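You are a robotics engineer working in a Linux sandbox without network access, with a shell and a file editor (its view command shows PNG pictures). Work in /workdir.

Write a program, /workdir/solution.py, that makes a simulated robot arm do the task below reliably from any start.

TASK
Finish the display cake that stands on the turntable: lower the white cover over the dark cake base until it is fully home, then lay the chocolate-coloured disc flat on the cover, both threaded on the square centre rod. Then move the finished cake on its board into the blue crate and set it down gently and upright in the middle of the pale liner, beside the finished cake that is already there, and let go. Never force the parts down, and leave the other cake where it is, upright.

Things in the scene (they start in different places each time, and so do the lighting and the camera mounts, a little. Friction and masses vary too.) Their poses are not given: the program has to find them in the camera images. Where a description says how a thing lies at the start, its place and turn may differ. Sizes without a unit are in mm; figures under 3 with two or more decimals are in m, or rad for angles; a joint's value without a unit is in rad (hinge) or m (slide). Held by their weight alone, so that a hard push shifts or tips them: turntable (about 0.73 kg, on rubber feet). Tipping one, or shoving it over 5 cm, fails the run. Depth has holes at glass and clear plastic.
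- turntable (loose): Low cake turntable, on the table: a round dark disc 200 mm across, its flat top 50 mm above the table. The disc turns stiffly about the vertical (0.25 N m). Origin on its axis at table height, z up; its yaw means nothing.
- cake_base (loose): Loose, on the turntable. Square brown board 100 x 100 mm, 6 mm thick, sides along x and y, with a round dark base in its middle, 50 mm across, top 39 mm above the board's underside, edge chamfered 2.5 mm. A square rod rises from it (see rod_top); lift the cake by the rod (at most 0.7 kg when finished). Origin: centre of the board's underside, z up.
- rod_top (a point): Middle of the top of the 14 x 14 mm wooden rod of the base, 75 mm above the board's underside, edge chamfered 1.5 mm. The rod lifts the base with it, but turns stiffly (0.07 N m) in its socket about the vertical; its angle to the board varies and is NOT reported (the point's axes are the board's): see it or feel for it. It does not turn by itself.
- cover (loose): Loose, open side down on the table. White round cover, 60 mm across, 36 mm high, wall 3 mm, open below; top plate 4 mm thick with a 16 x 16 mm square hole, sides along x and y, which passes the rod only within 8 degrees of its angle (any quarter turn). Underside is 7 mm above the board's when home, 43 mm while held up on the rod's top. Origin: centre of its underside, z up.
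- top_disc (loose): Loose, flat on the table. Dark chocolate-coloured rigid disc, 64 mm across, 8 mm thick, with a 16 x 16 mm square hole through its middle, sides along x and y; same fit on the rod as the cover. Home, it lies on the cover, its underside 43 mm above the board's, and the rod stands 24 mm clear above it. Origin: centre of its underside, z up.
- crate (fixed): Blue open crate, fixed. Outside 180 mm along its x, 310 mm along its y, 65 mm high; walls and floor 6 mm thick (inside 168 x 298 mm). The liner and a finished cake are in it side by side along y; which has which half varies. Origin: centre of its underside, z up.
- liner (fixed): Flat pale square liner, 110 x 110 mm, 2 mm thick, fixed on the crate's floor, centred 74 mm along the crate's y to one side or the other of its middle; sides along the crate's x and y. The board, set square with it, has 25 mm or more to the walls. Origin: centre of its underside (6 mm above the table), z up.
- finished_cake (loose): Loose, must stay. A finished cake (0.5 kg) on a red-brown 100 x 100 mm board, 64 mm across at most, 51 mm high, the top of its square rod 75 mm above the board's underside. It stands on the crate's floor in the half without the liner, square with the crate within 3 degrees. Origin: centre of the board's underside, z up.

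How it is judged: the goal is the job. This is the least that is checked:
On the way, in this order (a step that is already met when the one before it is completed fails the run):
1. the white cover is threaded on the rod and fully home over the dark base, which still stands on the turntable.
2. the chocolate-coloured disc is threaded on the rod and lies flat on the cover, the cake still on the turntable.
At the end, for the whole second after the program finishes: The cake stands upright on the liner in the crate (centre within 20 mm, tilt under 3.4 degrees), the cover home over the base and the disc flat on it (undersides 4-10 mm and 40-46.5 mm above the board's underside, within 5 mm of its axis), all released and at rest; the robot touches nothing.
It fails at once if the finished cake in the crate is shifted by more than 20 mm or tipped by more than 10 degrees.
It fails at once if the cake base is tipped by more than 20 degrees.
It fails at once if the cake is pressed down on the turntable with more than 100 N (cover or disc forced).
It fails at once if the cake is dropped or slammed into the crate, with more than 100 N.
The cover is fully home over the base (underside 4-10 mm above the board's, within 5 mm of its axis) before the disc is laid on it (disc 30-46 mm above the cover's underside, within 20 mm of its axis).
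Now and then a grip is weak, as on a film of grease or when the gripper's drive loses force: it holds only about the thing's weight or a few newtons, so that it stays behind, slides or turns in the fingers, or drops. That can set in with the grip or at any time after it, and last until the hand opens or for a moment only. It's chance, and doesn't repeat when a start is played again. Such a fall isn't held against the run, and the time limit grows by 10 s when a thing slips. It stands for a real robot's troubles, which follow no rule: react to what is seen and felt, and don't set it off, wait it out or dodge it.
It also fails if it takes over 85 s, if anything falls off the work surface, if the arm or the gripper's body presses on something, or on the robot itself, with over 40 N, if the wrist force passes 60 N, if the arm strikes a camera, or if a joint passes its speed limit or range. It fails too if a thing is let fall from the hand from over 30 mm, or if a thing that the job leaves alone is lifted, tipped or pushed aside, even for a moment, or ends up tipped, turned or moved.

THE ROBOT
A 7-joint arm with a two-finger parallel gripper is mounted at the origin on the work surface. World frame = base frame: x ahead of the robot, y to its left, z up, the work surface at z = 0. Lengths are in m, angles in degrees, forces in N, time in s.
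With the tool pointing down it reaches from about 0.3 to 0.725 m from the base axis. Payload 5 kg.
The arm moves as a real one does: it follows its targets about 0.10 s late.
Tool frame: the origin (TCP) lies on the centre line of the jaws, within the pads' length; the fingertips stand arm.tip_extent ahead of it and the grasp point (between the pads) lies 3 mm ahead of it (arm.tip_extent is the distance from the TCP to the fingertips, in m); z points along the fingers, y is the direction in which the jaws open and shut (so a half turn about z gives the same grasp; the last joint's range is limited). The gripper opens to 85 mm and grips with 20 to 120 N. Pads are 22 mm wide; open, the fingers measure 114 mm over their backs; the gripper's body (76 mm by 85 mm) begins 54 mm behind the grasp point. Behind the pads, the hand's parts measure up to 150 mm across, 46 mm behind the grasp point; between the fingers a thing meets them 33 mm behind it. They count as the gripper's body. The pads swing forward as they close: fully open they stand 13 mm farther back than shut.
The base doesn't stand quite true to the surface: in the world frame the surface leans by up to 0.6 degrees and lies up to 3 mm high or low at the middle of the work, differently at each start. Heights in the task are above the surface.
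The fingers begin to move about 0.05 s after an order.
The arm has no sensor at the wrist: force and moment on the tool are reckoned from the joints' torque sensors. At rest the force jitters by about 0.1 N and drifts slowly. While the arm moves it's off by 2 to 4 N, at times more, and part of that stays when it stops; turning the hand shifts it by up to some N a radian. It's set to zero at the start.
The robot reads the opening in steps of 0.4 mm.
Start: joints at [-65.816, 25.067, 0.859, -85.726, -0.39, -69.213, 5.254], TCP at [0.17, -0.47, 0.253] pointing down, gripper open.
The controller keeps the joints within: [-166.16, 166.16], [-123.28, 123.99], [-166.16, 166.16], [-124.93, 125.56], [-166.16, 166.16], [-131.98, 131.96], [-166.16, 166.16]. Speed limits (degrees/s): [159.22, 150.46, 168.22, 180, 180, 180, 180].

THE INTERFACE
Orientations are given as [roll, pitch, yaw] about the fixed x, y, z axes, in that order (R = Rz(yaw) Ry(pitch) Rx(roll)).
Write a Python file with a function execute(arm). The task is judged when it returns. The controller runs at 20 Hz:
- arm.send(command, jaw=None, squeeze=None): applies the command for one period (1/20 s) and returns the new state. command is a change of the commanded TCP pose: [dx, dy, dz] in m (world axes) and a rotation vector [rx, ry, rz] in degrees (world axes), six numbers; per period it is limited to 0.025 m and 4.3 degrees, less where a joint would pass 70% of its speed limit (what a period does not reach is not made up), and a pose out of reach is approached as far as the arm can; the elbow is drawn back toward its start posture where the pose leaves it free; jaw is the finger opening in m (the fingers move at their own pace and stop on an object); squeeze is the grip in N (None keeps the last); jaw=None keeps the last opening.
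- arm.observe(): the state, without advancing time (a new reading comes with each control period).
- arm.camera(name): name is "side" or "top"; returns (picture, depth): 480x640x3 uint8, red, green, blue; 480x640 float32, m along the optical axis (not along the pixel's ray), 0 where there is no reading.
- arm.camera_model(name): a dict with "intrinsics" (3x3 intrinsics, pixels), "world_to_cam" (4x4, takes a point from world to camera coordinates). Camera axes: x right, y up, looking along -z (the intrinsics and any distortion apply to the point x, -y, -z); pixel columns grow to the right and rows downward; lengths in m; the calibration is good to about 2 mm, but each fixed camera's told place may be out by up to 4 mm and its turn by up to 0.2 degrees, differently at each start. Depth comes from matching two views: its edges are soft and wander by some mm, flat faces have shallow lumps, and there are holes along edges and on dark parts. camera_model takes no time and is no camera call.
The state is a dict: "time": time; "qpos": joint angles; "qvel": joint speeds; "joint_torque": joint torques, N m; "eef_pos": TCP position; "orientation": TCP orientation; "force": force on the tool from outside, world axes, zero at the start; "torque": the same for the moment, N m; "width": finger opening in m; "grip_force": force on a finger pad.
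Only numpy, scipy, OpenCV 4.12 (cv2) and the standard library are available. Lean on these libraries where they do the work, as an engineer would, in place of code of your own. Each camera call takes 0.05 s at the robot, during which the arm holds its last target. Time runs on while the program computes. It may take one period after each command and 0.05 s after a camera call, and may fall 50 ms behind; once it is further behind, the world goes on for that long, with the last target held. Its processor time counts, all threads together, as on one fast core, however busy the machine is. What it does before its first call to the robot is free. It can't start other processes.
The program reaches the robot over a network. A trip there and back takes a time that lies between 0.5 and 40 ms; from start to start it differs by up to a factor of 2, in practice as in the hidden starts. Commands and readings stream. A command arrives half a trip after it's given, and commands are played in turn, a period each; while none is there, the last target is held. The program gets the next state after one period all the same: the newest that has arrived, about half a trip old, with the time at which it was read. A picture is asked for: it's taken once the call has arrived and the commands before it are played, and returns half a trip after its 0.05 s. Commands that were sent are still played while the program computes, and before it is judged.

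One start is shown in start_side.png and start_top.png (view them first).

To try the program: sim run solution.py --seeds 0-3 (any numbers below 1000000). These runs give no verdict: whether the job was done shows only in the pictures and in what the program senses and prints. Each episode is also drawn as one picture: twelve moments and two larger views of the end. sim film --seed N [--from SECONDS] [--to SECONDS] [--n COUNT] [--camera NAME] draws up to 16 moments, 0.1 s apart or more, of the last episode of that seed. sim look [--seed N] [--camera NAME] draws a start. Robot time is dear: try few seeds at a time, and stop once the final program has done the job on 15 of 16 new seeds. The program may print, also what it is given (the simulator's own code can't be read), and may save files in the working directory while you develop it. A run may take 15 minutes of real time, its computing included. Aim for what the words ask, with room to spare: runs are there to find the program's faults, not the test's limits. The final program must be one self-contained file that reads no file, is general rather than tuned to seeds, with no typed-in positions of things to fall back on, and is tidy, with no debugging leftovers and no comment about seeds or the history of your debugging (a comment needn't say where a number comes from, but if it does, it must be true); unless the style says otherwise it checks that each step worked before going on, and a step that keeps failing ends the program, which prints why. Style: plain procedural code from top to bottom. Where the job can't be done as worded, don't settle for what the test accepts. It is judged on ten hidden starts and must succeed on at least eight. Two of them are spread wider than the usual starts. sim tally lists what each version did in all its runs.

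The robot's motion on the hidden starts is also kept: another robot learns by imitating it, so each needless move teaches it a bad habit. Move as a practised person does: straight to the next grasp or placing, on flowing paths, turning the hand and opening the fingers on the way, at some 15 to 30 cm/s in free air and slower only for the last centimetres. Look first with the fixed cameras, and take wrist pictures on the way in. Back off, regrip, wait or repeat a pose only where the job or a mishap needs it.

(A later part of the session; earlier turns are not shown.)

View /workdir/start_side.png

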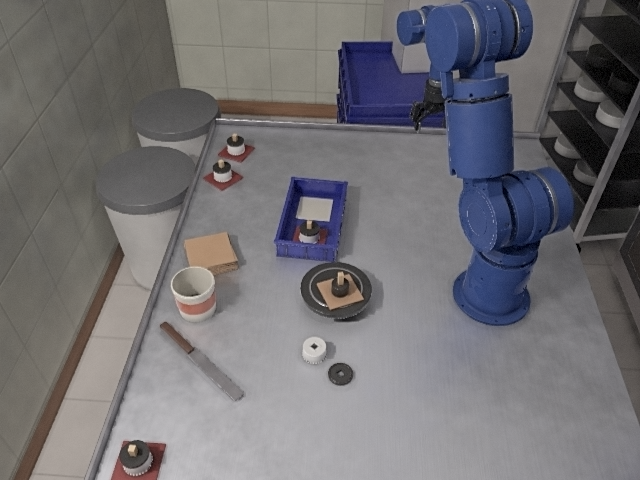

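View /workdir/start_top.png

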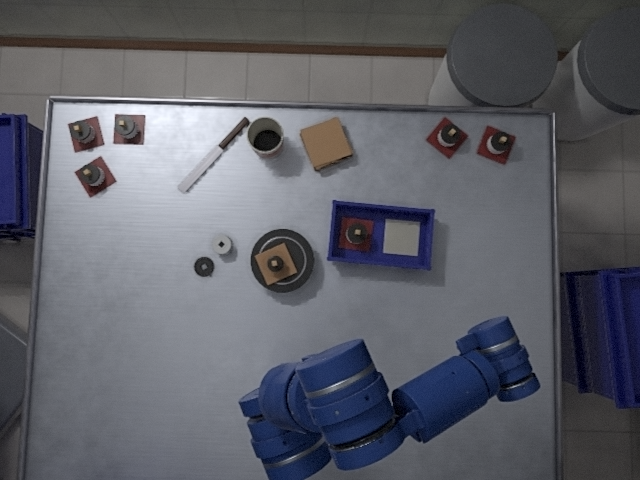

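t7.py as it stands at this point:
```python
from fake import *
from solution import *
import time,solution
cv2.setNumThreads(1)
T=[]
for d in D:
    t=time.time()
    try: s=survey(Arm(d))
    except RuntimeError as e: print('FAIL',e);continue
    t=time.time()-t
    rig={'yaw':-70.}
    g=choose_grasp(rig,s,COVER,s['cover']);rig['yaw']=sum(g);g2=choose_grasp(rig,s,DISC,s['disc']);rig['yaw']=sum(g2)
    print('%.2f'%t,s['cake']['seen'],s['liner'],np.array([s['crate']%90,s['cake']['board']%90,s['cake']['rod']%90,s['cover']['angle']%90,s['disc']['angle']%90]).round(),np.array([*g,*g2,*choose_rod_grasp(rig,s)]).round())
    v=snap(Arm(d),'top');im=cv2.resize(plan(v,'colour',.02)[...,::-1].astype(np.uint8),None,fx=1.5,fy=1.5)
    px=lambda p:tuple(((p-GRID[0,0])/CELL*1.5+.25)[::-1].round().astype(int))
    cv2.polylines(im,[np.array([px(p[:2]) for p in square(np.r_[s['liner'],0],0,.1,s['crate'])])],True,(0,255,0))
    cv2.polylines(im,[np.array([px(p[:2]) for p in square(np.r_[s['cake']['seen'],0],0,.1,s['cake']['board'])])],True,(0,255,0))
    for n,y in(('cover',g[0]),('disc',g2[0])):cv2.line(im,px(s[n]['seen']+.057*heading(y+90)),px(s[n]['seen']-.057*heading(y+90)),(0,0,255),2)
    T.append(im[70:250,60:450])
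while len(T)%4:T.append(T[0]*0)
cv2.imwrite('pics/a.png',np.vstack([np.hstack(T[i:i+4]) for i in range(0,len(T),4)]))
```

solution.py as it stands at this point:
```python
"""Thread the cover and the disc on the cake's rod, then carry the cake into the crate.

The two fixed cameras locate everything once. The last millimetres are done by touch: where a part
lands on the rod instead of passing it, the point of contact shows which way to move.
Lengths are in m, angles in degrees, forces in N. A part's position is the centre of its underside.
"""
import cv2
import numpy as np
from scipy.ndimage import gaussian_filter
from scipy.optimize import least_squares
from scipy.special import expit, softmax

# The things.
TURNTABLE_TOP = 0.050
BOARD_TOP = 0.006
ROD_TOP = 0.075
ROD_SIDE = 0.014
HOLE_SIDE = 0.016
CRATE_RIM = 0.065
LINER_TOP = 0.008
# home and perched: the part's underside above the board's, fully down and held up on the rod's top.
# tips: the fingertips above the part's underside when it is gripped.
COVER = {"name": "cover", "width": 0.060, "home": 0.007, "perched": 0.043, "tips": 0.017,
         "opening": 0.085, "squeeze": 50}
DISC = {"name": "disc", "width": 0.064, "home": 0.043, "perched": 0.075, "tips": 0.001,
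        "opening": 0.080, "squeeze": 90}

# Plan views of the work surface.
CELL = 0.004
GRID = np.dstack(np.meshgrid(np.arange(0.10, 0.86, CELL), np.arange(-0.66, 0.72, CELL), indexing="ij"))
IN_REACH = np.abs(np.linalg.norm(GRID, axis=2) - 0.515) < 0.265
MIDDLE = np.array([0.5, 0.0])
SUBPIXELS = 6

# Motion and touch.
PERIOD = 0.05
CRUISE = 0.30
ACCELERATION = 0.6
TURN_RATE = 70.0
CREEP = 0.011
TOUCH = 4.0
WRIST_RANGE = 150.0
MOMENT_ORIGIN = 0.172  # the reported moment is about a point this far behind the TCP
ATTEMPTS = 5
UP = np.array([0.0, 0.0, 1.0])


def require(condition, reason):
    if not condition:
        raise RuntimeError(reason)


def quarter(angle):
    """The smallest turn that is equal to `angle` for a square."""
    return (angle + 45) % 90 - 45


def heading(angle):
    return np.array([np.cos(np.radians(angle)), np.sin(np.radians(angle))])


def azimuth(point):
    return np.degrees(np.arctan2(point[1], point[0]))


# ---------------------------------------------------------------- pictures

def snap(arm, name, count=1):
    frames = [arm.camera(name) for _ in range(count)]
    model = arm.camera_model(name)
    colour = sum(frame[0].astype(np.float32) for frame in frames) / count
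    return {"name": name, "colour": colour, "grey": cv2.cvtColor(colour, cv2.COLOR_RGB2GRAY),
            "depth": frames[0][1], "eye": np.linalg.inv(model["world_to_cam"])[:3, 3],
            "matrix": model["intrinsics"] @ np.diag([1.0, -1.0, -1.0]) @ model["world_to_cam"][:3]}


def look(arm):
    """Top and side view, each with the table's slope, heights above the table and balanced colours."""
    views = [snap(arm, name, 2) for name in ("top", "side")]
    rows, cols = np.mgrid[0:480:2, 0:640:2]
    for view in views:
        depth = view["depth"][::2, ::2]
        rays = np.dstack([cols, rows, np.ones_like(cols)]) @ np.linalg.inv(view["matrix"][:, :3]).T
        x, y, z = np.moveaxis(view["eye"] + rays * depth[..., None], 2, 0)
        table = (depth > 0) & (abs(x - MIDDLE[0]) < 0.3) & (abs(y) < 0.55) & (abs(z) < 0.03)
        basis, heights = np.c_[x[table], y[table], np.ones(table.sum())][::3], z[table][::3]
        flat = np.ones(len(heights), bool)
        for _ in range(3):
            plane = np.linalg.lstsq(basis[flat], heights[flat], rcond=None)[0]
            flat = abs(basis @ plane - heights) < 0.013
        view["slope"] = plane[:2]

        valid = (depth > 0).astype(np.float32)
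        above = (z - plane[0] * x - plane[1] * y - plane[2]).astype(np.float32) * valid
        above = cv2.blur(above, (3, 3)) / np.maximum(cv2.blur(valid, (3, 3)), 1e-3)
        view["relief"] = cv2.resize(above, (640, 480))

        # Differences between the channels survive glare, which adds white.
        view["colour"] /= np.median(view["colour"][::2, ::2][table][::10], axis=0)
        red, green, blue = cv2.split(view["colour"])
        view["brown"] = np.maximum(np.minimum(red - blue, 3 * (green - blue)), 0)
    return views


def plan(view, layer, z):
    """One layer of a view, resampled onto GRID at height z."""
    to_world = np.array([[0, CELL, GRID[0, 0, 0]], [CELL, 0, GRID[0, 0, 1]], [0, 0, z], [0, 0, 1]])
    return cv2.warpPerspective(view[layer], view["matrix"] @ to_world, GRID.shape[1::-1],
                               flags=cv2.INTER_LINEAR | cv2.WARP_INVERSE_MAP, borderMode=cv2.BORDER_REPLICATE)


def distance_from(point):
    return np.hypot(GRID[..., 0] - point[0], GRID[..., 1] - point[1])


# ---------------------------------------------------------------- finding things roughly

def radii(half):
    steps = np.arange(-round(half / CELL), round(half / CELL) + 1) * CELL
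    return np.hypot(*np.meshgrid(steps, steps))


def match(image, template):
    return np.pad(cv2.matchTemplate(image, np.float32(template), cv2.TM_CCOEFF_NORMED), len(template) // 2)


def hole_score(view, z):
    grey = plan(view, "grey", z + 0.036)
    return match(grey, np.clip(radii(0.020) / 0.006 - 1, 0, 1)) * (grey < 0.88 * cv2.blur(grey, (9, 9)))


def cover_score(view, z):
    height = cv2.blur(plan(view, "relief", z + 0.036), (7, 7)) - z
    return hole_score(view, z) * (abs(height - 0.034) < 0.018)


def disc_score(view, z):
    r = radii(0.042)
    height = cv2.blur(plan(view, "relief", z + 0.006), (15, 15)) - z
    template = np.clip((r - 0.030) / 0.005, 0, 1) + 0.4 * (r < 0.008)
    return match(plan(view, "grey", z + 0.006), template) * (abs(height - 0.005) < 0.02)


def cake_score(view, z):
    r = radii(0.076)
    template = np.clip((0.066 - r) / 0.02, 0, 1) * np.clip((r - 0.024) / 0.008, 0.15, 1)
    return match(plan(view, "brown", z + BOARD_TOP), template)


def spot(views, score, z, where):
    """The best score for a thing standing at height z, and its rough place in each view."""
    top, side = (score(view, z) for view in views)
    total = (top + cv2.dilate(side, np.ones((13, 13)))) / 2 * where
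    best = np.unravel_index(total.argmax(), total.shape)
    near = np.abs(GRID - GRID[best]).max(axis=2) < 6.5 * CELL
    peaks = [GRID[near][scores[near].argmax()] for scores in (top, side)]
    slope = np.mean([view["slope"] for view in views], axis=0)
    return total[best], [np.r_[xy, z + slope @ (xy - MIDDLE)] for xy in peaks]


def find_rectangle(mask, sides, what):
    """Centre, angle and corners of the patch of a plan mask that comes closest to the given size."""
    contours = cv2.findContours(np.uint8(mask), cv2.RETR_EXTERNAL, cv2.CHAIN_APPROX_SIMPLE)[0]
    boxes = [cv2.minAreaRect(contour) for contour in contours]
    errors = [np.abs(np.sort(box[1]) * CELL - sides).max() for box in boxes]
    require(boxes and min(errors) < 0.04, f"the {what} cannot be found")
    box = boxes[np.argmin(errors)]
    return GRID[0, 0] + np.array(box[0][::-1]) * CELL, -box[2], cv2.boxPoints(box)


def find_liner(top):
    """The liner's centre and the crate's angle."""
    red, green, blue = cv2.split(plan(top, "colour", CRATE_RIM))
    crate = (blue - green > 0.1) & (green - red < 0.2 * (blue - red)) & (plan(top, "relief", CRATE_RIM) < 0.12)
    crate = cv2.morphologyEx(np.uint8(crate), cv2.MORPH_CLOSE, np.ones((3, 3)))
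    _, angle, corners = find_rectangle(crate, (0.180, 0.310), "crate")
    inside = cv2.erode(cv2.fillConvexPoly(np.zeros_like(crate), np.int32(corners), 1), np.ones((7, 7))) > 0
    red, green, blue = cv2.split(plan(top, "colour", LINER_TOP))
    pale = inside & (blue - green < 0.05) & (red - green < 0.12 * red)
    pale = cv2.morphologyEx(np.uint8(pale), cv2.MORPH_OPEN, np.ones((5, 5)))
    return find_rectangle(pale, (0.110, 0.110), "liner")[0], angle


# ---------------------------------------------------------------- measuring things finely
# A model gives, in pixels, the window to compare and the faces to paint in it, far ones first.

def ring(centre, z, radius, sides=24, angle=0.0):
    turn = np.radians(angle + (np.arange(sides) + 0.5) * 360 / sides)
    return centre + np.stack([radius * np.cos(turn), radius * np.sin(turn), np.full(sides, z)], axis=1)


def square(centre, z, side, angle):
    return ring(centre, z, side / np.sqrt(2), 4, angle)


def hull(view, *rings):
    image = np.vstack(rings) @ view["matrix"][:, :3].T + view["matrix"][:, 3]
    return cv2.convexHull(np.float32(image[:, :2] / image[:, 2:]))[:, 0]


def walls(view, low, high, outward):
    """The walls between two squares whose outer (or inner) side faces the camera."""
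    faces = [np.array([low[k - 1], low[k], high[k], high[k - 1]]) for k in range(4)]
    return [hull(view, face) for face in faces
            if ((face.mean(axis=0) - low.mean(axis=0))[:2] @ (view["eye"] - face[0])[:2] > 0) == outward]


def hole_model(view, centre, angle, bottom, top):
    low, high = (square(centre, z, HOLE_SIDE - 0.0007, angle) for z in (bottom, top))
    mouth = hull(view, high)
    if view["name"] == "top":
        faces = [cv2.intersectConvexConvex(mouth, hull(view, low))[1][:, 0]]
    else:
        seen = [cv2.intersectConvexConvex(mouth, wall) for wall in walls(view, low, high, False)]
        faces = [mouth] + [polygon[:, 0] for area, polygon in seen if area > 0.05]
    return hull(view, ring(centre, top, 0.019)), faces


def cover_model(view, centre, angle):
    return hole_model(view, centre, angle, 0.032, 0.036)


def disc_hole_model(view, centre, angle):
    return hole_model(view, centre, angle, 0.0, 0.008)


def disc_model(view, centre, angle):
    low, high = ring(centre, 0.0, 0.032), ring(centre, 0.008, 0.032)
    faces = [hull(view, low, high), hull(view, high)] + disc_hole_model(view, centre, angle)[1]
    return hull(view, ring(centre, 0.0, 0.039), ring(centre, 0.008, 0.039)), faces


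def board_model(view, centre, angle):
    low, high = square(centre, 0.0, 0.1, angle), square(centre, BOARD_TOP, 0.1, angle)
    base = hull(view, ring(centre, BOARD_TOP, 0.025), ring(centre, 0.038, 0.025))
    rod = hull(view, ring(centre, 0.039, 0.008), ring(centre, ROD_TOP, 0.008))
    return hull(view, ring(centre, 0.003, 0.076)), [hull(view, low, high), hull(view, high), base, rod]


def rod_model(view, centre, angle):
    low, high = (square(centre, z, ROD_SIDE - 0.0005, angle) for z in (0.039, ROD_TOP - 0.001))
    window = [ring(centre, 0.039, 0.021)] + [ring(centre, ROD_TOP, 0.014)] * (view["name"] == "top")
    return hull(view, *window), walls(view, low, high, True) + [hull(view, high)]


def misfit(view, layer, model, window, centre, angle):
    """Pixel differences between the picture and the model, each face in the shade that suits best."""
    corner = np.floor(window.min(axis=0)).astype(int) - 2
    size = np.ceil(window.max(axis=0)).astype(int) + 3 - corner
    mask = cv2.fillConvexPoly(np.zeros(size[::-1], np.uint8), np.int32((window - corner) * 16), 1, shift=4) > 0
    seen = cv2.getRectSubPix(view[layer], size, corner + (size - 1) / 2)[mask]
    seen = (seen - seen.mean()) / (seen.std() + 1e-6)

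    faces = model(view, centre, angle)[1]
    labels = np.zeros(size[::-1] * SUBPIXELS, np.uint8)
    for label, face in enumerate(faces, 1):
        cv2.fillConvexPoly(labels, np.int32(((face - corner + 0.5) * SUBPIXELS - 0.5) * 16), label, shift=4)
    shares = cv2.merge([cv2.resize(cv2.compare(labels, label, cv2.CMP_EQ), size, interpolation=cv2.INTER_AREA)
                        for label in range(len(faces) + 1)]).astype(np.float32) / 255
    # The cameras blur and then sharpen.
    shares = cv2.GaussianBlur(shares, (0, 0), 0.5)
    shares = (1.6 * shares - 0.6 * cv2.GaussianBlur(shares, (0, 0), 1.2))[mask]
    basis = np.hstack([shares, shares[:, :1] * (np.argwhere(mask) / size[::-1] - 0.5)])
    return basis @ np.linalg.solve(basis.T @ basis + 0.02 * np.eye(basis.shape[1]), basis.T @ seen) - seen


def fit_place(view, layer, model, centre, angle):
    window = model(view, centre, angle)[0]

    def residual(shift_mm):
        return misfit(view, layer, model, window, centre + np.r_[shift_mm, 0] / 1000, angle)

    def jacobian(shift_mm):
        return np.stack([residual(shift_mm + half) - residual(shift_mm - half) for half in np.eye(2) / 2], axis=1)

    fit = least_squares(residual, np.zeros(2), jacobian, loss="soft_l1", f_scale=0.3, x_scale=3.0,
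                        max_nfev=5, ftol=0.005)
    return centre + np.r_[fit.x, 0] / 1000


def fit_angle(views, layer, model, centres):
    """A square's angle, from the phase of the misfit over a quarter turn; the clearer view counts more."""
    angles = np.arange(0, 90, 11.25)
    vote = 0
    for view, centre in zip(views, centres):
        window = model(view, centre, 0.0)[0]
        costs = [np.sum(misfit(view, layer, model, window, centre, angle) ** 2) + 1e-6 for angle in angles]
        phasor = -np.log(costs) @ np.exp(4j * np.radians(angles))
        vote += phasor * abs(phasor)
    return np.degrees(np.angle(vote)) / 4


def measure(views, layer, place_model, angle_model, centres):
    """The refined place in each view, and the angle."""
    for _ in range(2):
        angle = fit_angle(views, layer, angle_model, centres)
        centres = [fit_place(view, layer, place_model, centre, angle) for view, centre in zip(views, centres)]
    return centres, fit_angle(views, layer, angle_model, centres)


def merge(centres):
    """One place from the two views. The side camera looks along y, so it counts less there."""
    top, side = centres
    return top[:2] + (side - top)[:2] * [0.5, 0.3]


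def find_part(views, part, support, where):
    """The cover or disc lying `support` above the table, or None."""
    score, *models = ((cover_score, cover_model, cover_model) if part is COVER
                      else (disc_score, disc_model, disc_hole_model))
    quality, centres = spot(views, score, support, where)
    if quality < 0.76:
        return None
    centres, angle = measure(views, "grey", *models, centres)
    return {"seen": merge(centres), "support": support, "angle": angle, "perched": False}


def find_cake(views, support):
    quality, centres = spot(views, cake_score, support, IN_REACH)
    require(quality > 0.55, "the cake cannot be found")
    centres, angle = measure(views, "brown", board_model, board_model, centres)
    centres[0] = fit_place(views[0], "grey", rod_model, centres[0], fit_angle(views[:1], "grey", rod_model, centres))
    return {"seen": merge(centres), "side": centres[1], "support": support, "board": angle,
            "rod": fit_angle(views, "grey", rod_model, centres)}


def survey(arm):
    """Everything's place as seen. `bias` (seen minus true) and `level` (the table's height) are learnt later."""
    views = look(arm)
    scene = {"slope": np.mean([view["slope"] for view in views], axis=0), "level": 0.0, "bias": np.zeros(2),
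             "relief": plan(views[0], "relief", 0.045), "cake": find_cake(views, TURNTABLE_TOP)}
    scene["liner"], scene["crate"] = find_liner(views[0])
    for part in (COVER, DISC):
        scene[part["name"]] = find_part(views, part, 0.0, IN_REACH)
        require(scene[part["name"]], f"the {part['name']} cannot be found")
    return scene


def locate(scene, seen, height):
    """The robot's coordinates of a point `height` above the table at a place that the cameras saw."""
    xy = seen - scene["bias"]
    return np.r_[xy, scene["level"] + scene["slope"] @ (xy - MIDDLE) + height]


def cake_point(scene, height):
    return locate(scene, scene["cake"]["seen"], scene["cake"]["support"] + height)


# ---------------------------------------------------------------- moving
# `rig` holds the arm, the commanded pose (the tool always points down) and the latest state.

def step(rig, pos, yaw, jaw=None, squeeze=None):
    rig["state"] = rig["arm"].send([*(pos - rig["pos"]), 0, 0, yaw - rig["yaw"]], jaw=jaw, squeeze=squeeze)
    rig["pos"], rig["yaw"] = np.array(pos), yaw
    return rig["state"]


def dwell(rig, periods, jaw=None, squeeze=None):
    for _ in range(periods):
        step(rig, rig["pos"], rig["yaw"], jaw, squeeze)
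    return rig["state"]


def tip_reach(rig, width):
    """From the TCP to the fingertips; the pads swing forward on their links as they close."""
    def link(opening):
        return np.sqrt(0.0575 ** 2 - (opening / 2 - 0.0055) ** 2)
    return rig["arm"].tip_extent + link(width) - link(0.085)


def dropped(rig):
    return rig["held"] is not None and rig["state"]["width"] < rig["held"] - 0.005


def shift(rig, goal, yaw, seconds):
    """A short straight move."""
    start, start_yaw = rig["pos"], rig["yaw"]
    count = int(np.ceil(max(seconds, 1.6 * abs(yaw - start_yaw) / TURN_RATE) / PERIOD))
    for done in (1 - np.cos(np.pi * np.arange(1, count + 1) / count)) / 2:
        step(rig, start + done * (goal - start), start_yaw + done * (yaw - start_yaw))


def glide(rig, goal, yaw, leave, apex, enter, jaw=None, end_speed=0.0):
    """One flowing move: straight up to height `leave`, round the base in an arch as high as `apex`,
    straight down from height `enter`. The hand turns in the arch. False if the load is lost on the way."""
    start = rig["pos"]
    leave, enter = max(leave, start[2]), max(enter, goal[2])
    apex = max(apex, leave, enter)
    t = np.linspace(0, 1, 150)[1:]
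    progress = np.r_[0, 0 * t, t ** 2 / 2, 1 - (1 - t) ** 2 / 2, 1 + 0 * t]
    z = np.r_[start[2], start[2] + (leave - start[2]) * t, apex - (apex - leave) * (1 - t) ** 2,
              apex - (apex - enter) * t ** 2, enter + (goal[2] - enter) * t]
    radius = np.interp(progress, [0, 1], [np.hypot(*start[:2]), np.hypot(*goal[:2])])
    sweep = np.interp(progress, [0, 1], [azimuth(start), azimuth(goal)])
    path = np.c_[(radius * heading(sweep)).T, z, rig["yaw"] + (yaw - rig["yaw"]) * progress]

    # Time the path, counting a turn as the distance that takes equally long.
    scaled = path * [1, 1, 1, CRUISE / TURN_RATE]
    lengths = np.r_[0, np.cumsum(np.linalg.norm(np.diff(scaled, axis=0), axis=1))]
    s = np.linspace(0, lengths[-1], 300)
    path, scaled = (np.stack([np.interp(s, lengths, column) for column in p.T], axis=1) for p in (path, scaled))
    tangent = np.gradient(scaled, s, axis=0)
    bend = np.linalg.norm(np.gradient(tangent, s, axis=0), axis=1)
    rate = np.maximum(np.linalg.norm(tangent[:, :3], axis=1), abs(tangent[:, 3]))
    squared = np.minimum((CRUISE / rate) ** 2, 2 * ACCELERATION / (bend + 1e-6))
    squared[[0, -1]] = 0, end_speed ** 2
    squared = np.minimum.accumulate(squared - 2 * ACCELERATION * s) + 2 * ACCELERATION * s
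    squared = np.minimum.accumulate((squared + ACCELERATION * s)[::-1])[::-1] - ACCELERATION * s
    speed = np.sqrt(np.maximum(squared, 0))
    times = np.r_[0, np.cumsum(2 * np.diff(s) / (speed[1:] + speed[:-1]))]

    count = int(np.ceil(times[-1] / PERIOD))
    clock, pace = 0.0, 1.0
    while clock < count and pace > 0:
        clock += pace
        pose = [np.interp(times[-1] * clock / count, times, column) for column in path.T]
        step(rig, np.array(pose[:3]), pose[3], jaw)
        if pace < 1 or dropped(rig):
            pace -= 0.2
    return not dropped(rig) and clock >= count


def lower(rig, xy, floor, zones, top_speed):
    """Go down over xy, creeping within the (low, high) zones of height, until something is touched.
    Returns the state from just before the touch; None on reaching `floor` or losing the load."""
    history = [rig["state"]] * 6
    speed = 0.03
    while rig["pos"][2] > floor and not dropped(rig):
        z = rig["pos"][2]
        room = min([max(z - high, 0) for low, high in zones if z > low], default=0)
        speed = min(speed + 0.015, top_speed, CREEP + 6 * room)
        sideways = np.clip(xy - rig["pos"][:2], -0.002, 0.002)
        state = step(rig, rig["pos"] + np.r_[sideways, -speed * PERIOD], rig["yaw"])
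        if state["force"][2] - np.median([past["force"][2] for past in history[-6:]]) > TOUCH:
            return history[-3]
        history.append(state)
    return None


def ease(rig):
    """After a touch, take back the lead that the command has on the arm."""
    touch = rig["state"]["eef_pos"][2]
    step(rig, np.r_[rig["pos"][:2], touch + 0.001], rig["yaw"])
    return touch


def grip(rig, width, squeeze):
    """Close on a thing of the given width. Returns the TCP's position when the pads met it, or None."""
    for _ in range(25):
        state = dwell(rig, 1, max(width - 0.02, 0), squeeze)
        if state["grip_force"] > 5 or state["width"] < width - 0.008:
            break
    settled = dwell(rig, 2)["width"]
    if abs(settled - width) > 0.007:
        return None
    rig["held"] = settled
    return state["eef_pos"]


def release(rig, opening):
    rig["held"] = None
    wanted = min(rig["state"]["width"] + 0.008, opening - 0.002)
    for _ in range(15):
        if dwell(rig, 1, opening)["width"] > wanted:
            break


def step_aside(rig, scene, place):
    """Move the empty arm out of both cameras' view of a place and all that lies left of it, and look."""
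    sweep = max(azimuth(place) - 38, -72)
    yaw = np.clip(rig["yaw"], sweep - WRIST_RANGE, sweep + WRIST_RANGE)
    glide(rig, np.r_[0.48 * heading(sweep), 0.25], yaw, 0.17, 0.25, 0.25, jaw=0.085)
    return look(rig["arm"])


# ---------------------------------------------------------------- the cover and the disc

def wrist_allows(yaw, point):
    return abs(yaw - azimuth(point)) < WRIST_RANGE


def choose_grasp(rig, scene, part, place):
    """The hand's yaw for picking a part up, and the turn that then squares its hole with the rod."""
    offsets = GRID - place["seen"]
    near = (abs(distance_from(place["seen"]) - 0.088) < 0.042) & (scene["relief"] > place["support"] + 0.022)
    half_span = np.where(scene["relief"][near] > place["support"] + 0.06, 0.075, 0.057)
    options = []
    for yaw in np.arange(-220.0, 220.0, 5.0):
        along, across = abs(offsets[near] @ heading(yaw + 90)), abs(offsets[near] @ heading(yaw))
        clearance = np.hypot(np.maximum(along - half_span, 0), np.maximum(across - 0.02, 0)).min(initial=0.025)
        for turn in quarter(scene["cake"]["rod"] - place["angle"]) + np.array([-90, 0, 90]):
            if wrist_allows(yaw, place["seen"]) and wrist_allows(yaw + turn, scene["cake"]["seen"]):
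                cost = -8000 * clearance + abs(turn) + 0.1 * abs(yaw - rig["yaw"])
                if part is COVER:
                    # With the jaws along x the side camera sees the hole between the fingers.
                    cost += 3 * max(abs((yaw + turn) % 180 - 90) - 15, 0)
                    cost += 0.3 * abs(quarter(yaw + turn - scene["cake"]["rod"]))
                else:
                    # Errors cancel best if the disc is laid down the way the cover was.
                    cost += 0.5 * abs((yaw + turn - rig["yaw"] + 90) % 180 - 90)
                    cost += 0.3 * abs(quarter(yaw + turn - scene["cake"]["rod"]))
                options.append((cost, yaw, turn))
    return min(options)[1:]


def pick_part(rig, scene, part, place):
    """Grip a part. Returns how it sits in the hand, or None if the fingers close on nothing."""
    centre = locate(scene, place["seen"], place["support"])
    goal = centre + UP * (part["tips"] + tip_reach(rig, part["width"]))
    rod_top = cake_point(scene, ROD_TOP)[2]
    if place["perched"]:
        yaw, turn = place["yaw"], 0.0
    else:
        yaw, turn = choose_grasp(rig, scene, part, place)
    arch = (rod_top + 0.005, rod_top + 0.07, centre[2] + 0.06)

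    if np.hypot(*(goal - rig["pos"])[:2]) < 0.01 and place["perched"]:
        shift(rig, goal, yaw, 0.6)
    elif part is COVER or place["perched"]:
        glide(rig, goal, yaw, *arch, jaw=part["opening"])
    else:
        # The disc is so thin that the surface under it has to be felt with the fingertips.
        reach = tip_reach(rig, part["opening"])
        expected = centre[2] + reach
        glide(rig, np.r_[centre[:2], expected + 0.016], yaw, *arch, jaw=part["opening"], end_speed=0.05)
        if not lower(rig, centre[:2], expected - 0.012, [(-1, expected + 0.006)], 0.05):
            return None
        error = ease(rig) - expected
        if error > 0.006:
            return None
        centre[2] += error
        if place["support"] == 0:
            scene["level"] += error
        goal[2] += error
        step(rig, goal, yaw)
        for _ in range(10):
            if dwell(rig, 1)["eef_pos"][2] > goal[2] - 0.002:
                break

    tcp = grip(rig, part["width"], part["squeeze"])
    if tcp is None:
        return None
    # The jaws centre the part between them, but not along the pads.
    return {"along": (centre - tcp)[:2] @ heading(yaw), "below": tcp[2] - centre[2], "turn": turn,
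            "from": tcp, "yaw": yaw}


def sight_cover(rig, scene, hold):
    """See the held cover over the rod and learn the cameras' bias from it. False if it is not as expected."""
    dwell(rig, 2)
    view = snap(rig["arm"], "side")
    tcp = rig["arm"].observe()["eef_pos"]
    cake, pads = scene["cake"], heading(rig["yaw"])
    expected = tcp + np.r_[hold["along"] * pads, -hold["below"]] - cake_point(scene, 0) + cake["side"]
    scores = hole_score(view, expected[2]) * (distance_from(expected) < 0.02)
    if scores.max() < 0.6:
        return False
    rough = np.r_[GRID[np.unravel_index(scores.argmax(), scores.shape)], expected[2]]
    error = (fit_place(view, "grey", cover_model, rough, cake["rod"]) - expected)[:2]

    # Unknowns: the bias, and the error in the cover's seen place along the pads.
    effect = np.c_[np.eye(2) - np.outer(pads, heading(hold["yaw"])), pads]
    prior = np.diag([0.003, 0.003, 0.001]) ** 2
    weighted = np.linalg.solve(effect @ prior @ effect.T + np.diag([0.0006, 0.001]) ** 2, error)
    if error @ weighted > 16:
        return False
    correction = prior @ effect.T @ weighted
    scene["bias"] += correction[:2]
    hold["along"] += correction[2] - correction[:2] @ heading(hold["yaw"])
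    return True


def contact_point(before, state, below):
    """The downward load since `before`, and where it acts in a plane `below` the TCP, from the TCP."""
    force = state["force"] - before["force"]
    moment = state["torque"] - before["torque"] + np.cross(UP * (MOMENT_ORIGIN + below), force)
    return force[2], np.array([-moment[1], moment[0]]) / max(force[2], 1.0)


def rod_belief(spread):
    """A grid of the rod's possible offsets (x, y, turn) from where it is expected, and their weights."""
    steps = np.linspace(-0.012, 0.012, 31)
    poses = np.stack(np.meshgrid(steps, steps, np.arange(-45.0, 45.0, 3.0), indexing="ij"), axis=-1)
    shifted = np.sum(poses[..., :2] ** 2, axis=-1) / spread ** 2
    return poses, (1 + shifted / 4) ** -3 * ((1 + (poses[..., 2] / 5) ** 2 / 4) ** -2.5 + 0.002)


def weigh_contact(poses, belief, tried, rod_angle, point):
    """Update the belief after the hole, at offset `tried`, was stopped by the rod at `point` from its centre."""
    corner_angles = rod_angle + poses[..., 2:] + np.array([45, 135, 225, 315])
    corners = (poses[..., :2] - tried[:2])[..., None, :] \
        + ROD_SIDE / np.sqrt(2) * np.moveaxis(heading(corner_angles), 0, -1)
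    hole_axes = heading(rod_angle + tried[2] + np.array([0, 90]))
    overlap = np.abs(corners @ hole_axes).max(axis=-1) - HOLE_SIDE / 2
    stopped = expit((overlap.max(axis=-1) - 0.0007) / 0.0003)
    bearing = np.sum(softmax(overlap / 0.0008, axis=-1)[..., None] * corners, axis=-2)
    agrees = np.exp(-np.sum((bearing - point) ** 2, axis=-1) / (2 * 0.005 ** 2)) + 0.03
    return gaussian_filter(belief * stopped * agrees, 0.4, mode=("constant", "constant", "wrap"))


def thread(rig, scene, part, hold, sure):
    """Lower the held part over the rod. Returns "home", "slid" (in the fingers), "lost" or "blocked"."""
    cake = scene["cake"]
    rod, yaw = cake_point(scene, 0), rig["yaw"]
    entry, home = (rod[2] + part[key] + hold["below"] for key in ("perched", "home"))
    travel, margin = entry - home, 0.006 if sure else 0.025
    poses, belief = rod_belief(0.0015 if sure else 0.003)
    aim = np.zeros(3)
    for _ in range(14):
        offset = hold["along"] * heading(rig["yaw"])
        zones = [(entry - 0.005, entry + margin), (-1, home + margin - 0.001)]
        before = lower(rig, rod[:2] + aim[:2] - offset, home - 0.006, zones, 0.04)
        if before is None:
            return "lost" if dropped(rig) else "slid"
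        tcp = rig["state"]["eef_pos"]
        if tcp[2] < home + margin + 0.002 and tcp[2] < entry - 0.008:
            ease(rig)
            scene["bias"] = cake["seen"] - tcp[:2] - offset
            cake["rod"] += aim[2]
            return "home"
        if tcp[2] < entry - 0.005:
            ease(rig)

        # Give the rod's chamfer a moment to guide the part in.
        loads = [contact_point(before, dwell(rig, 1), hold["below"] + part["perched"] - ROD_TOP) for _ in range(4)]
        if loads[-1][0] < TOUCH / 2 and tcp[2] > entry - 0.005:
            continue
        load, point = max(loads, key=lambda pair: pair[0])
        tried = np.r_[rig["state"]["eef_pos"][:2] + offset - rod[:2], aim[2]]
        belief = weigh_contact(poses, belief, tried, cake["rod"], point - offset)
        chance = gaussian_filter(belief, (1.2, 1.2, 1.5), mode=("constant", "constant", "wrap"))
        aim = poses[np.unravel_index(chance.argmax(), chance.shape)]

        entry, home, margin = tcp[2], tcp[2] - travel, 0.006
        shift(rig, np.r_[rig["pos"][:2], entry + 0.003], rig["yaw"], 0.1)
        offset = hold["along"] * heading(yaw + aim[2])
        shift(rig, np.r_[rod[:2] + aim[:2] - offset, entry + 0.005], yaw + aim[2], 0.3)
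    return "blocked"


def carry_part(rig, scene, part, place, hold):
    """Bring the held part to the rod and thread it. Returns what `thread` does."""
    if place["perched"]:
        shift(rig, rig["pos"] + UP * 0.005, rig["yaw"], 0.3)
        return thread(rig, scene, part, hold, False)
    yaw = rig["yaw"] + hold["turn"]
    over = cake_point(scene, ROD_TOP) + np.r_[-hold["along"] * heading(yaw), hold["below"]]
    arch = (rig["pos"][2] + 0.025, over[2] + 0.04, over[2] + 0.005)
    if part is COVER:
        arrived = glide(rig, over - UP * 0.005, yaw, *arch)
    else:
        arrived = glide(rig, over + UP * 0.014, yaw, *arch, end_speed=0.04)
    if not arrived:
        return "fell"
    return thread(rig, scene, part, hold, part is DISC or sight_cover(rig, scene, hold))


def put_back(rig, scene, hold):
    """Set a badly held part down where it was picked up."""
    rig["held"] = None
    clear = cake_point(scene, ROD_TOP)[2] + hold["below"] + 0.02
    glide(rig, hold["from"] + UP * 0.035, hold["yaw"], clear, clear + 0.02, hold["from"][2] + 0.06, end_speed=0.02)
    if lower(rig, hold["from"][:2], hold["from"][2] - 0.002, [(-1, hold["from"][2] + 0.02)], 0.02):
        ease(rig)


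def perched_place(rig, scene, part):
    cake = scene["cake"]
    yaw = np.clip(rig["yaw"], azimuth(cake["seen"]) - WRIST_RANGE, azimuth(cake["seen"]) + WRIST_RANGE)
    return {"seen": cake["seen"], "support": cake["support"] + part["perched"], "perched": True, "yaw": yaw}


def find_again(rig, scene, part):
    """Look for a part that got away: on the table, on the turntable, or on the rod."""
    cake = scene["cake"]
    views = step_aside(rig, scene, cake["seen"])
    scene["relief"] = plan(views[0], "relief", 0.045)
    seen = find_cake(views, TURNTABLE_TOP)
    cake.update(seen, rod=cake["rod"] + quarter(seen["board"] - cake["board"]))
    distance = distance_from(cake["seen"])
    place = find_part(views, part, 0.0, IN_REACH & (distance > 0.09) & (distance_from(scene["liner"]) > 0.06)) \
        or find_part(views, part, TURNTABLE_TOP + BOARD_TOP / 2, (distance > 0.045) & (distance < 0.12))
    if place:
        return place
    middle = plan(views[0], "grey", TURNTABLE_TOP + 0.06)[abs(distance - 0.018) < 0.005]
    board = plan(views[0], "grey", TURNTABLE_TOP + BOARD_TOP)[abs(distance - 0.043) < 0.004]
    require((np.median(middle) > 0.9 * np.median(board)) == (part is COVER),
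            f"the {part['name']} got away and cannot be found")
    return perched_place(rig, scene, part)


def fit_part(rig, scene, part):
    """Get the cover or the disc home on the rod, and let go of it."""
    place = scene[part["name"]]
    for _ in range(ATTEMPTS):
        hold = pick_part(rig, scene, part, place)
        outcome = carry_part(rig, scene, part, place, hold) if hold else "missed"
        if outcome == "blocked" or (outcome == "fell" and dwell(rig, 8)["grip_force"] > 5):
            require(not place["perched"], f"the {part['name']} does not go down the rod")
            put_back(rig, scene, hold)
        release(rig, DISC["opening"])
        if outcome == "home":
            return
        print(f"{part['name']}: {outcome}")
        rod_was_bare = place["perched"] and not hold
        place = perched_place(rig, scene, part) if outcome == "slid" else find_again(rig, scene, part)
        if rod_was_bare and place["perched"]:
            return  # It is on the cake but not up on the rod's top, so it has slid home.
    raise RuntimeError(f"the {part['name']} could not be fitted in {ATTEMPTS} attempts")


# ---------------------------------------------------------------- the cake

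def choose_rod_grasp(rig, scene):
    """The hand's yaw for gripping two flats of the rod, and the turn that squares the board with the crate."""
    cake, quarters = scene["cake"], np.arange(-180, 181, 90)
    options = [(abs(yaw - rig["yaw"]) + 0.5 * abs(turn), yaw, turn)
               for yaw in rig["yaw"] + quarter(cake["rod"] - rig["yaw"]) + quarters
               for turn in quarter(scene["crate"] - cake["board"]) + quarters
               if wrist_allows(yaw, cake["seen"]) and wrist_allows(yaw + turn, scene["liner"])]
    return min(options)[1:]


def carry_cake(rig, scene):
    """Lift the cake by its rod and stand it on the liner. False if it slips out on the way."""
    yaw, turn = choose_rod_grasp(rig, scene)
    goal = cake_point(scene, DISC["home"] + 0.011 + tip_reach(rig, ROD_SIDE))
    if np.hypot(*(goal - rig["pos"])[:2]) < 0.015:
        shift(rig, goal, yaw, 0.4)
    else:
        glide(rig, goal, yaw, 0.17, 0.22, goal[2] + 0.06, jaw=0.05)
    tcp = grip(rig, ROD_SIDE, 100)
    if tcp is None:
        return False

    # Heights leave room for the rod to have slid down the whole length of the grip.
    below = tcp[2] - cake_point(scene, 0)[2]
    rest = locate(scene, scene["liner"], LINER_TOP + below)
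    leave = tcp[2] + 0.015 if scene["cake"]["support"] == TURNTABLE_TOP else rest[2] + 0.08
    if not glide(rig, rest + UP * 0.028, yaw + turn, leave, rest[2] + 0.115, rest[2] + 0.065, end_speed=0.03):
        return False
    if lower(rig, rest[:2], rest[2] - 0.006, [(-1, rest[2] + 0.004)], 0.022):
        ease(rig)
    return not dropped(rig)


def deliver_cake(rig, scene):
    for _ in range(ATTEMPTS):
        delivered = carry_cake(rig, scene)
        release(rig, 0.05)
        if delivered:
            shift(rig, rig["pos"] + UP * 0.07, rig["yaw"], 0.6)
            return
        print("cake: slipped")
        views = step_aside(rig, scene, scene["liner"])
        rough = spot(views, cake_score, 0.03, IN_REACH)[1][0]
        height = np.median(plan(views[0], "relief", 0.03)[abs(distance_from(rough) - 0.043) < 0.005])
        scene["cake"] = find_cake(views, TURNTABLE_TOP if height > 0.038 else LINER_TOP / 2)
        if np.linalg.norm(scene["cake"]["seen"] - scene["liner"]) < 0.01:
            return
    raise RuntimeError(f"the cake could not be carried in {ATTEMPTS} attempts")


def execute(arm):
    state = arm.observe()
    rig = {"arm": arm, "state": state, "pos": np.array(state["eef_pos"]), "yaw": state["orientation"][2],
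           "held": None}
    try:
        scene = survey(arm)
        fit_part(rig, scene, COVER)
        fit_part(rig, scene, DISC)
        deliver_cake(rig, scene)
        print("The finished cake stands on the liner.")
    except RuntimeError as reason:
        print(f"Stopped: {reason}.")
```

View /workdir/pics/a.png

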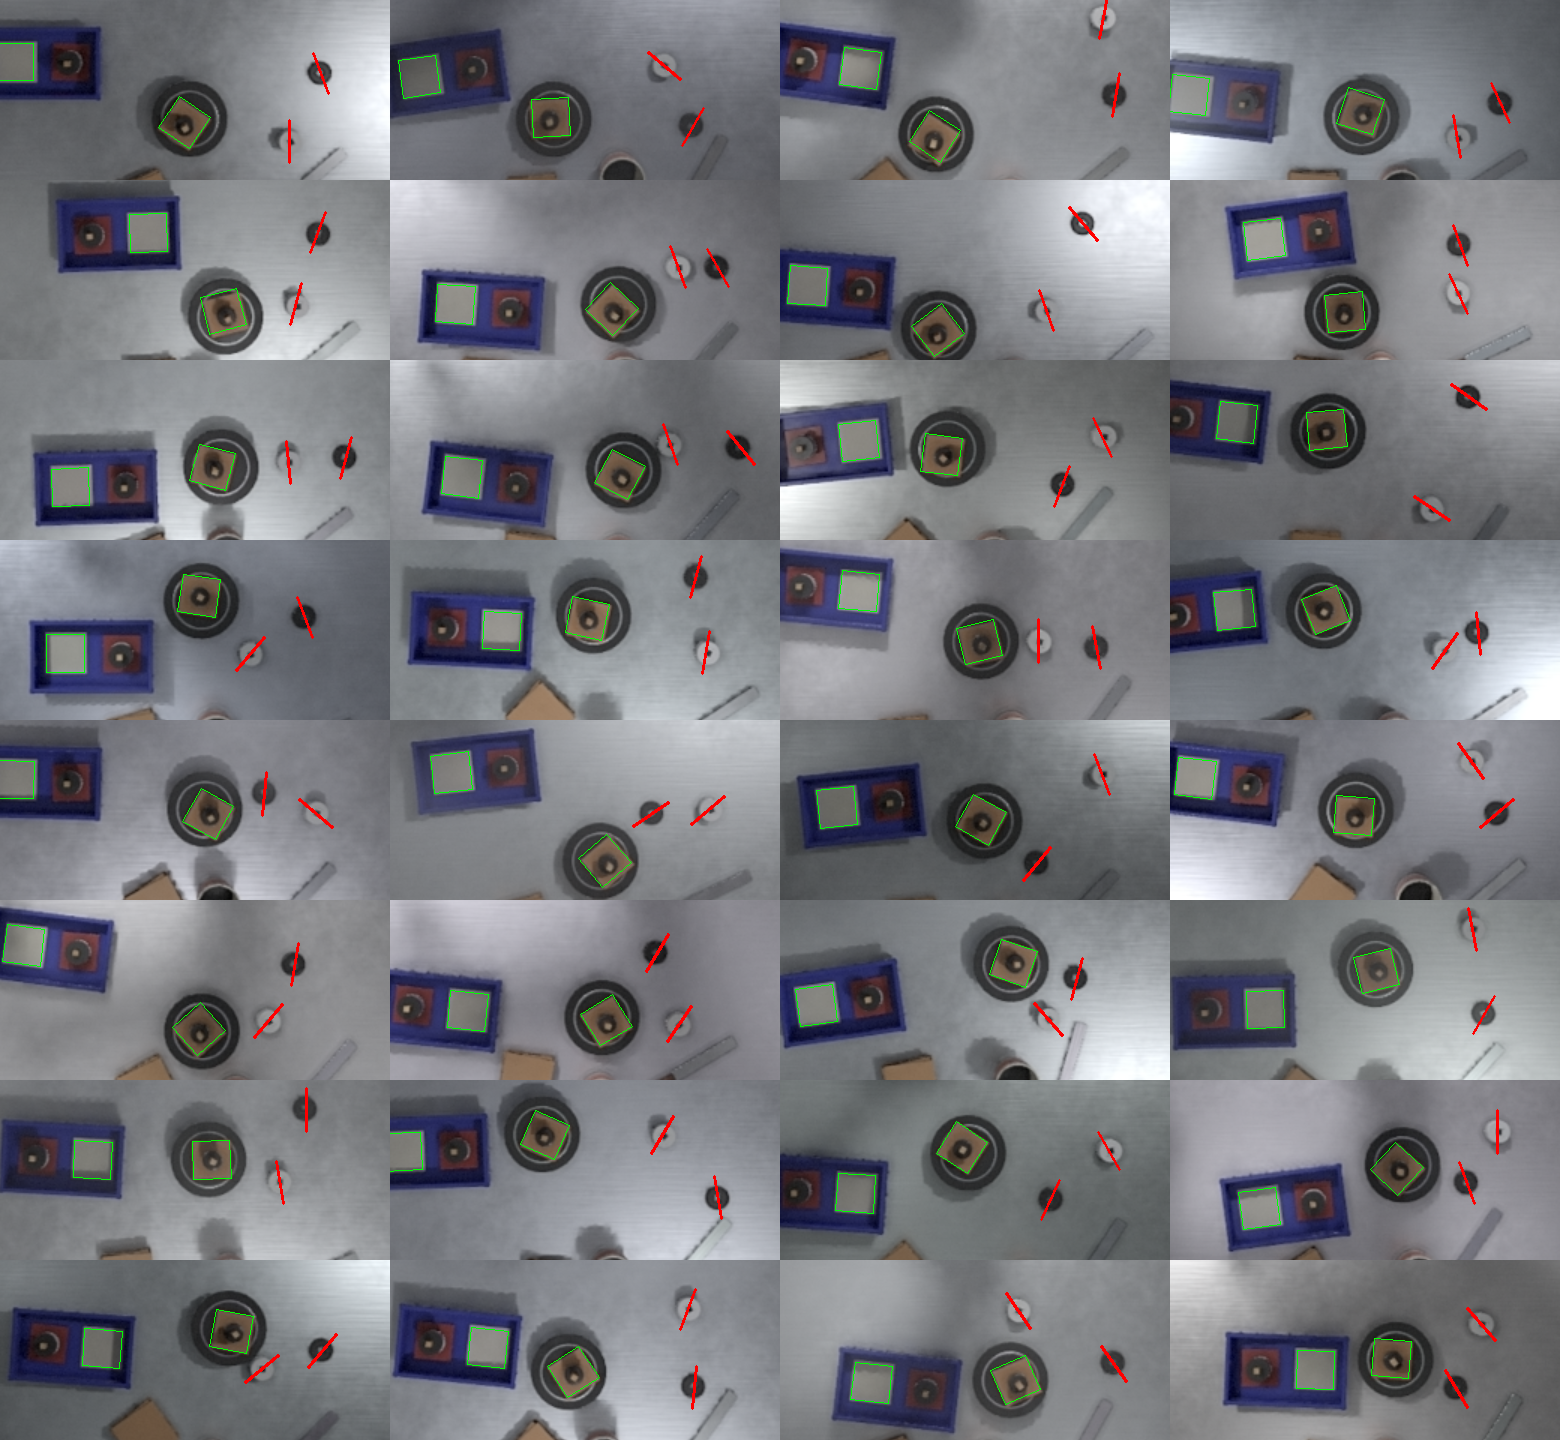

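```bash
cd /workdir; python3 - <<'E'
s=open('solution.py').read()
s=s.replace('''    return abs(yaw - azimuth(point)) < WRIST_RANGE''','''    return abs(yaw - wrist_middle(point)) < WRIST_RANGE''')
s=s.replace('''def wrist_allows(''','''def wrist_allows(''')
s=s.replace('''def dropped(rig):''','''def wrist_middle(point):
    """The yaw at which the last joint is near the middle of its range with the hand over a point."""
    return azimuth(point) + 12


def dropped(rig):''')
s=s.replace('''    sweep = max(azimuth(place) - 38, -72)
    yaw = np.clip(rig["yaw"], sweep - WRIST_RANGE, sweep + WRIST_RANGE)
    glide(rig, np.r_[0.48 * heading(sweep), 0.25], yaw,''','''    goal = np.r_[0.48 * heading(max(azimuth(place) - 38, -72)), 0.25]
    yaw = np.clip(rig["yaw"], wrist_middle(goal) - WRIST_RANGE, wrist_middle(goal) + WRIST_RANGE)
    glide(rig, goal, yaw,''')
s=s.replace('''    yaw = np.clip(rig["yaw"], azimuth(cake["seen"]) - WRIST_RANGE, azimuth(cake["seen"]) + WRIST_RANGE)''','''    yaw = np.clip(rig["yaw"], wrist_middle(cake["seen"]) - WRIST_RANGE, wrist_middle(cake["seen"]) + WRIST_RANGE)''')
s=s.replace('''def survey(arm):''','''def map_clutter(top):
    """Heights of what stands on the table, and outlines, which also show things too flat for the depth."""
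    outlines = cv2.morphologyEx(np.log(plan(top, "grey", 0.0) + 20), cv2.MORPH_GRADIENT, np.ones((3, 3)))
    return {"relief": plan(top, "relief", 0.045), "outlines": outlines > 0.12}


def survey(arm):''')
s=s.replace('''             "relief": plan(views[0], "relief", 0.045), "cake": find_cake(views, TURNTABLE_TOP)}''','''             "cake": find_cake(views, TURNTABLE_TOP), **map_clutter(views[0])}''')
s=s.replace('''    scene["relief"] = plan(views[0], "relief", 0.045)
''','''    scene.update(map_clutter(views[0]))
''')
a=s.index('    offsets = GRID - place["seen"]');b=s.index('    return min(options)[1:]')
s=s[:a]+'''    around = abs(distance_from(place["seen"]) - 0.088) < 0.042
    offsets, heights = GRID[around] - place["seen"], scene["relief"][around] - place["support"]
    half_span = np.where(heights > 0.06, 0.075, 0.057)
    rod = scene["cake"]["rod"]
    options = []
    for yaw in np.arange(-220.0, 220.0, 5.0):
        gaps = np.hypot(np.maximum(abs(offsets @ heading(yaw + 90)) - half_span, 0),
                        np.maximum(abs(offsets @ heading(yaw)) - 0.02, 0))
        crowding = -8000 * gaps[heights > 0.022].min(initial=0.025)
        if part is DISC:
            crowding += 3 * np.sum(scene["outlines"][around] & (gaps < 0.012))
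        for turn in quarter(rod - place["angle"]) + np.array([-90, 0, 90]):
            if not (wrist_allows(yaw, place["seen"]) and wrist_allows(yaw + turn, scene["cake"]["seen"])):
                continue
            cost = crowding + abs(turn) + 0.1 * abs(yaw - rig["yaw"]) + 0.3 * abs(quarter(yaw + turn - rod))
            if part is COVER:
                # With the jaws along x the side camera sees the hole between the fingers.
                cost += 3 * max(abs((yaw + turn) % 180 - 90) - 15, 0)
            else:
                # Errors cancel best if the disc is laid down the way the cover was.
                cost += 0.5 * abs((yaw + turn - rig["yaw"] + 90) % 180 - 90)
            options.append((cost, yaw, turn))
'''+s[b:]
open('solution.py','w').write(s)
E
cat > wrap.py <<'E'

# ---- dev logging
import pickle as _pk, os as _os
np.set_printoptions(precision=1,suppress=True,linewidth=200)
_L=[];_tag=['-'];_rig=[None];_pics=[];_hook=[None]
def _t(): return _rig[0]['state']['time'] if _rig[0] else 0
_step=step
def step(rig,pos,yaw,jaw=None,squeeze=None):
    _rig[0]=rig
    if _hook[0]: jaw,squeeze=_hook[0](rig,jaw,squeeze)
    s=_step(rig,pos,yaw,jaw,squeeze);_L.append(('/'.join(_tag[1:]),np.array(pos),yaw,s))
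    if max(abs(s['force']))>35: _save()
    return s
def _save(): _pk.dump((_L,_pics),open('/workdir/data/run_%s.pkl'%_id[0],'wb'))
_id=['x']
def _w(name,show=None):
    f=globals()[name]
    def g(*a,**k):
        _tag.append(name);n=len(_L)
        try:r=f(*a,**k)
        finally:_tag.pop()
        if show:print('%5.1f'%_t(),name,show(a,r,_L[n:]))
        return r
    globals()[name]=g
def _pk_(L):
    if not L:return ''
    F=np.array([l[3]['force'] for l in L]);return 'dFz %.0f dFxy %.0f'%((F[:,2]-F[0,2]).max(),np.linalg.norm(F[:,:2]-F[0,:2],axis=1).max())
_snap=snap
def snap(arm,name,count=1):
    v=_snap(arm,name,count);_pics.append({k:(v[k].astype(np.uint8) if k=='colour' else v[k]) for k in('colour','matrix','eye','name')});return v
def _sv(a,r,L):
    _id[0]='%d_%d'%tuple(np.abs(r['cake']['seen'])*1000);return _id[0],r['slope']*1000
_w('survey',_sv)
for n in('glide','shift','ease','release','dwell'):_w(n)
_w('lower',lambda a,r,L:('touch' if r else 'none','z %.1f'%(_rig[0]['state']['eef_pos'][2]*1000),'zones',np.array(a[3]).ravel()[-3:]*1000,'xyerr',(_rig[0]['state']['eef_pos'][:2]-a[1])*1000))
_w('pick_part',lambda a,r,L:r and ('along %.1f below %.1f yaw %.0f turn %.0f level %.1f w %.1f'%(r['along']*1e3,r['below']*1e3,r['yaw'],r['turn'],a[1]['level']*1e3,_rig[0]['state']['width']*1e3),_pk_(L[-25:])))
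_fp=fit_place
def fit_place(view,layer,model,centre,angle):
    r=_fp(view,layer,model,centre,angle)
    if 'sight_cover' in _tag:_pics[-1]['at']=r
    return r
_w('sight_cover',lambda a,r,L:(r,a[1]['bias']*1000,'along %.1f'%(a[2]['along']*1e3)))
_w('weigh_contact',lambda a,r,L:('tried',a[2]*[1e3,1e3,1],'point',a[4]*1000))
_w('thread',lambda a,r,L:(r,a[1]['bias']*1000,_pk_(L)))
_w('carry_cake',lambda a,r,L:(r,_pk_(L[-20:])))
_ex=execute
def execute(arm):
    try:_ex(arm)
    finally:
        _save();print('q7',np.array([min(l[3]['qpos'][6] for l in _L),max(l[3]['qpos'][6] for l in _L)]),'end err',(_L[-1][3]['eef_pos']-_L[-1][1])*1000,_L[-1][3]['orientation'],round(_L[-1][2],1))
E
OMP_NUM_THREADS=1 python3 t7.py | grep -c FAIL; cat solution.py wrap.py > dev.py; sim run dev.py --seeds 0-2
```

```text
0
seed 0: ran (28.07 s, 0.67 s of it while the program computed)
  peaks (forces smoothed over 0.04 s; joint_speed as a share of its limit): {'wrist_N': 43.15, 'joint_speed': 0.23}
  printed:
      0.0 survey ('470_83', array([-1.4,  4.5]))
      5.5 pick_part ('along -0.3 below 48.0 yaw -35 turn -43 level 0.0 w 57.8', 'dFz 35 dFxy 4')
      8.1 sight_cover (True, array([-2.4,  1.2]), 'along 1.6')
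     11.0 lower ('touch', 'z 105.0', 'zones', array([  146.6, -1000. ,   109.6]), 'xyerr', array([ 0.1, -0.3]))
     11.1 thread ('home', array([-2.5,  1.5]), 'dFz 31 dFxy 6')
     15.6 lower ('touch', 'z 15.3', 'zones', array([-1000. ,    31.5]), 'xyerr', array([ 0.1, -0.3]))
     16.3 pick_part ('along -0.4 below 30.2 yaw -35 turn -42 level -10.1 w 59.7', 'dFz 69 dFxy 12')
     21.2 lower ('touch', 'z 113.7', 'zones', array([  150.8, -1000. ,   117.8]), 'xyerr', array([ 0.1, -0.4]))
     21.2 thread ('home', array([-2.6,  1.9]), 'dFz 33 dFxy 4')
     26.0 lower ('touch', 'z 86.5', 'zones', array([-1000. ,    91.1]), 'xyerr', array([ 0.1, -0.4]))
     26.0 carry_cake (True, 'dFz 32 dFxy 6')
    The finished cake stands on the liner.
    q7 [ 5.3 82.5] end err [-0.7  0.1 -6.6] [-180.    -0.   -86.3] -86.3
seed 1: ran (58.53 s, 3.17 s of it while the program computed)
  peaks (forces smoothed over 0.04 s; joint_speed as a share of its limit): {'wrist_N': 32.85, 'joint_speed': 0.24}
  printed:
      0.0 survey ('465_16', array([-5.3, -0.3]))
      5.8 pick_part ('along -0.9 below 48.4 yaw -60 turn -45 level 0.0 w 57.4', 'dFz 37 dFxy 6')
      8.5 sight_cover (True, array([-2.8,  0.3]), 'along 0.9')
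     11.4 lower ('touch', 'z 106.6', 'zones', array([  147.5, -1000. ,   110.5]), 'xyerr', array([ 0.1, -0.4]))
     11.5 thread ('home', array([-2.9,  0.6]), 'dFz 32 dFxy 3')
     15.7 lower ('none', 'z 12.7', 'zones', array([-1000. ,    29.3]), 'xyerr', array([ 0.1, -0.3]))
     15.7 pick_part None
    disc: missed
     25.0 lower ('none', 'z 12.7', 'zones', array([-1000. ,    29.3]), 'xyerr', array([ 0.1, -0.3]))
     25.0 pick_part None
    disc: missed
     34.2 lower ('none', 'z 12.7', 'zones', array([-1000. ,    29.3]), 'xyerr', array([ 0.1, -0.3]))
     34.2 pick_part None
    disc: missed
     43.6 lower ('none', 'z 12.7', 'zones', array([-1000. ,    29.3]), 'xyerr', array([ 0.1, -0.3]))
     43.6 pick_part None
    disc: missed
     52.9 lower ('none', 'z 12.7', 'zones', array([-1000. ,    29.3]), 'xyerr', array([ 0.1, -0.3]))
     52.9 pick_part None
    disc: missed
    Stopped: the disc could not be fitted in 5 attempts.
    q7 [  5.3 144.2] end err [1.9 1.2 0.7] [ 179.9    0.  -115. ] -115.0
seed 2: ran (61.34 s, 2.85 s of it while the program computed)
  peaks (forces smoothed over 0.04 s; joint_speed as a share of its limit): {'wrist_N': 35.46, 'joint_speed': 0.23}
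  printed:
      0.0 survey ('611_11', array([4.5, 5.1]))
      5.7 pick_part ('along -0.3 below 48.4 yaw -95 turn 16 level 0.0 w 57.4', 'dFz 40 dFxy 5')
      8.0 sight_cover (True, array([2.2, 0.6]), 'along 0.1')
     10.9 lower ('touch', 'z 106.3', 'zones', array([  147.8, -1000. ,   110.8]), 'xyerr', array([ 0.2, -0.4]))
     11.0 thread ('home', array([2. , 0.9]), 'dFz 23 dFxy 3')
     15.5 lower ('none', 'z 14.6', 'zones', array([-1000. ,    31.7]), 'xyerr', array([-0.8, -1. ]))
     15.5 pick_part None
    disc: missed
     25.5 lower ('none', 'z 15.0', 'zones', array([-1000. ,    31.7]), 'xyerr', array([-0. , -0.4]))
     25.5 pick_part None
    disc: missed
     35.4 lower ('none', 'z 15.0', 'zones', array([-1000. ,    31.7]), 'xyerr', array([-0. , -0.4]))
     35.4 pick_part None
    disc: missed
     45.4 lower ('none', 'z 15.0', 'zones', array([-1000. ,    31.7]), 'xyerr', array([-0. , -0.4]))
     45.4 pick_part None
    disc: missed
     55.4 lower ('none', 'z 15.0', 'zones', array([-1000. ,    31.7]), 'xyerr', array([-0. , -0.4]))
     55.4 pick_part None
    disc: missed
    Stopped: the disc could not be fitted in 5 attempts.
    q7 [  5.3 126.6] end err [2.  1.1 1.1] [-180.    -0.   -55.1] -55.0
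seed 0 drawn, picture: /workdir/pics/film_37_0.png
seed 1 drawn, picture: /workdir/pics/film_37_1.png
seed 2 drawn, picture: /workdir/pics/film_37_2.png
3 run
```

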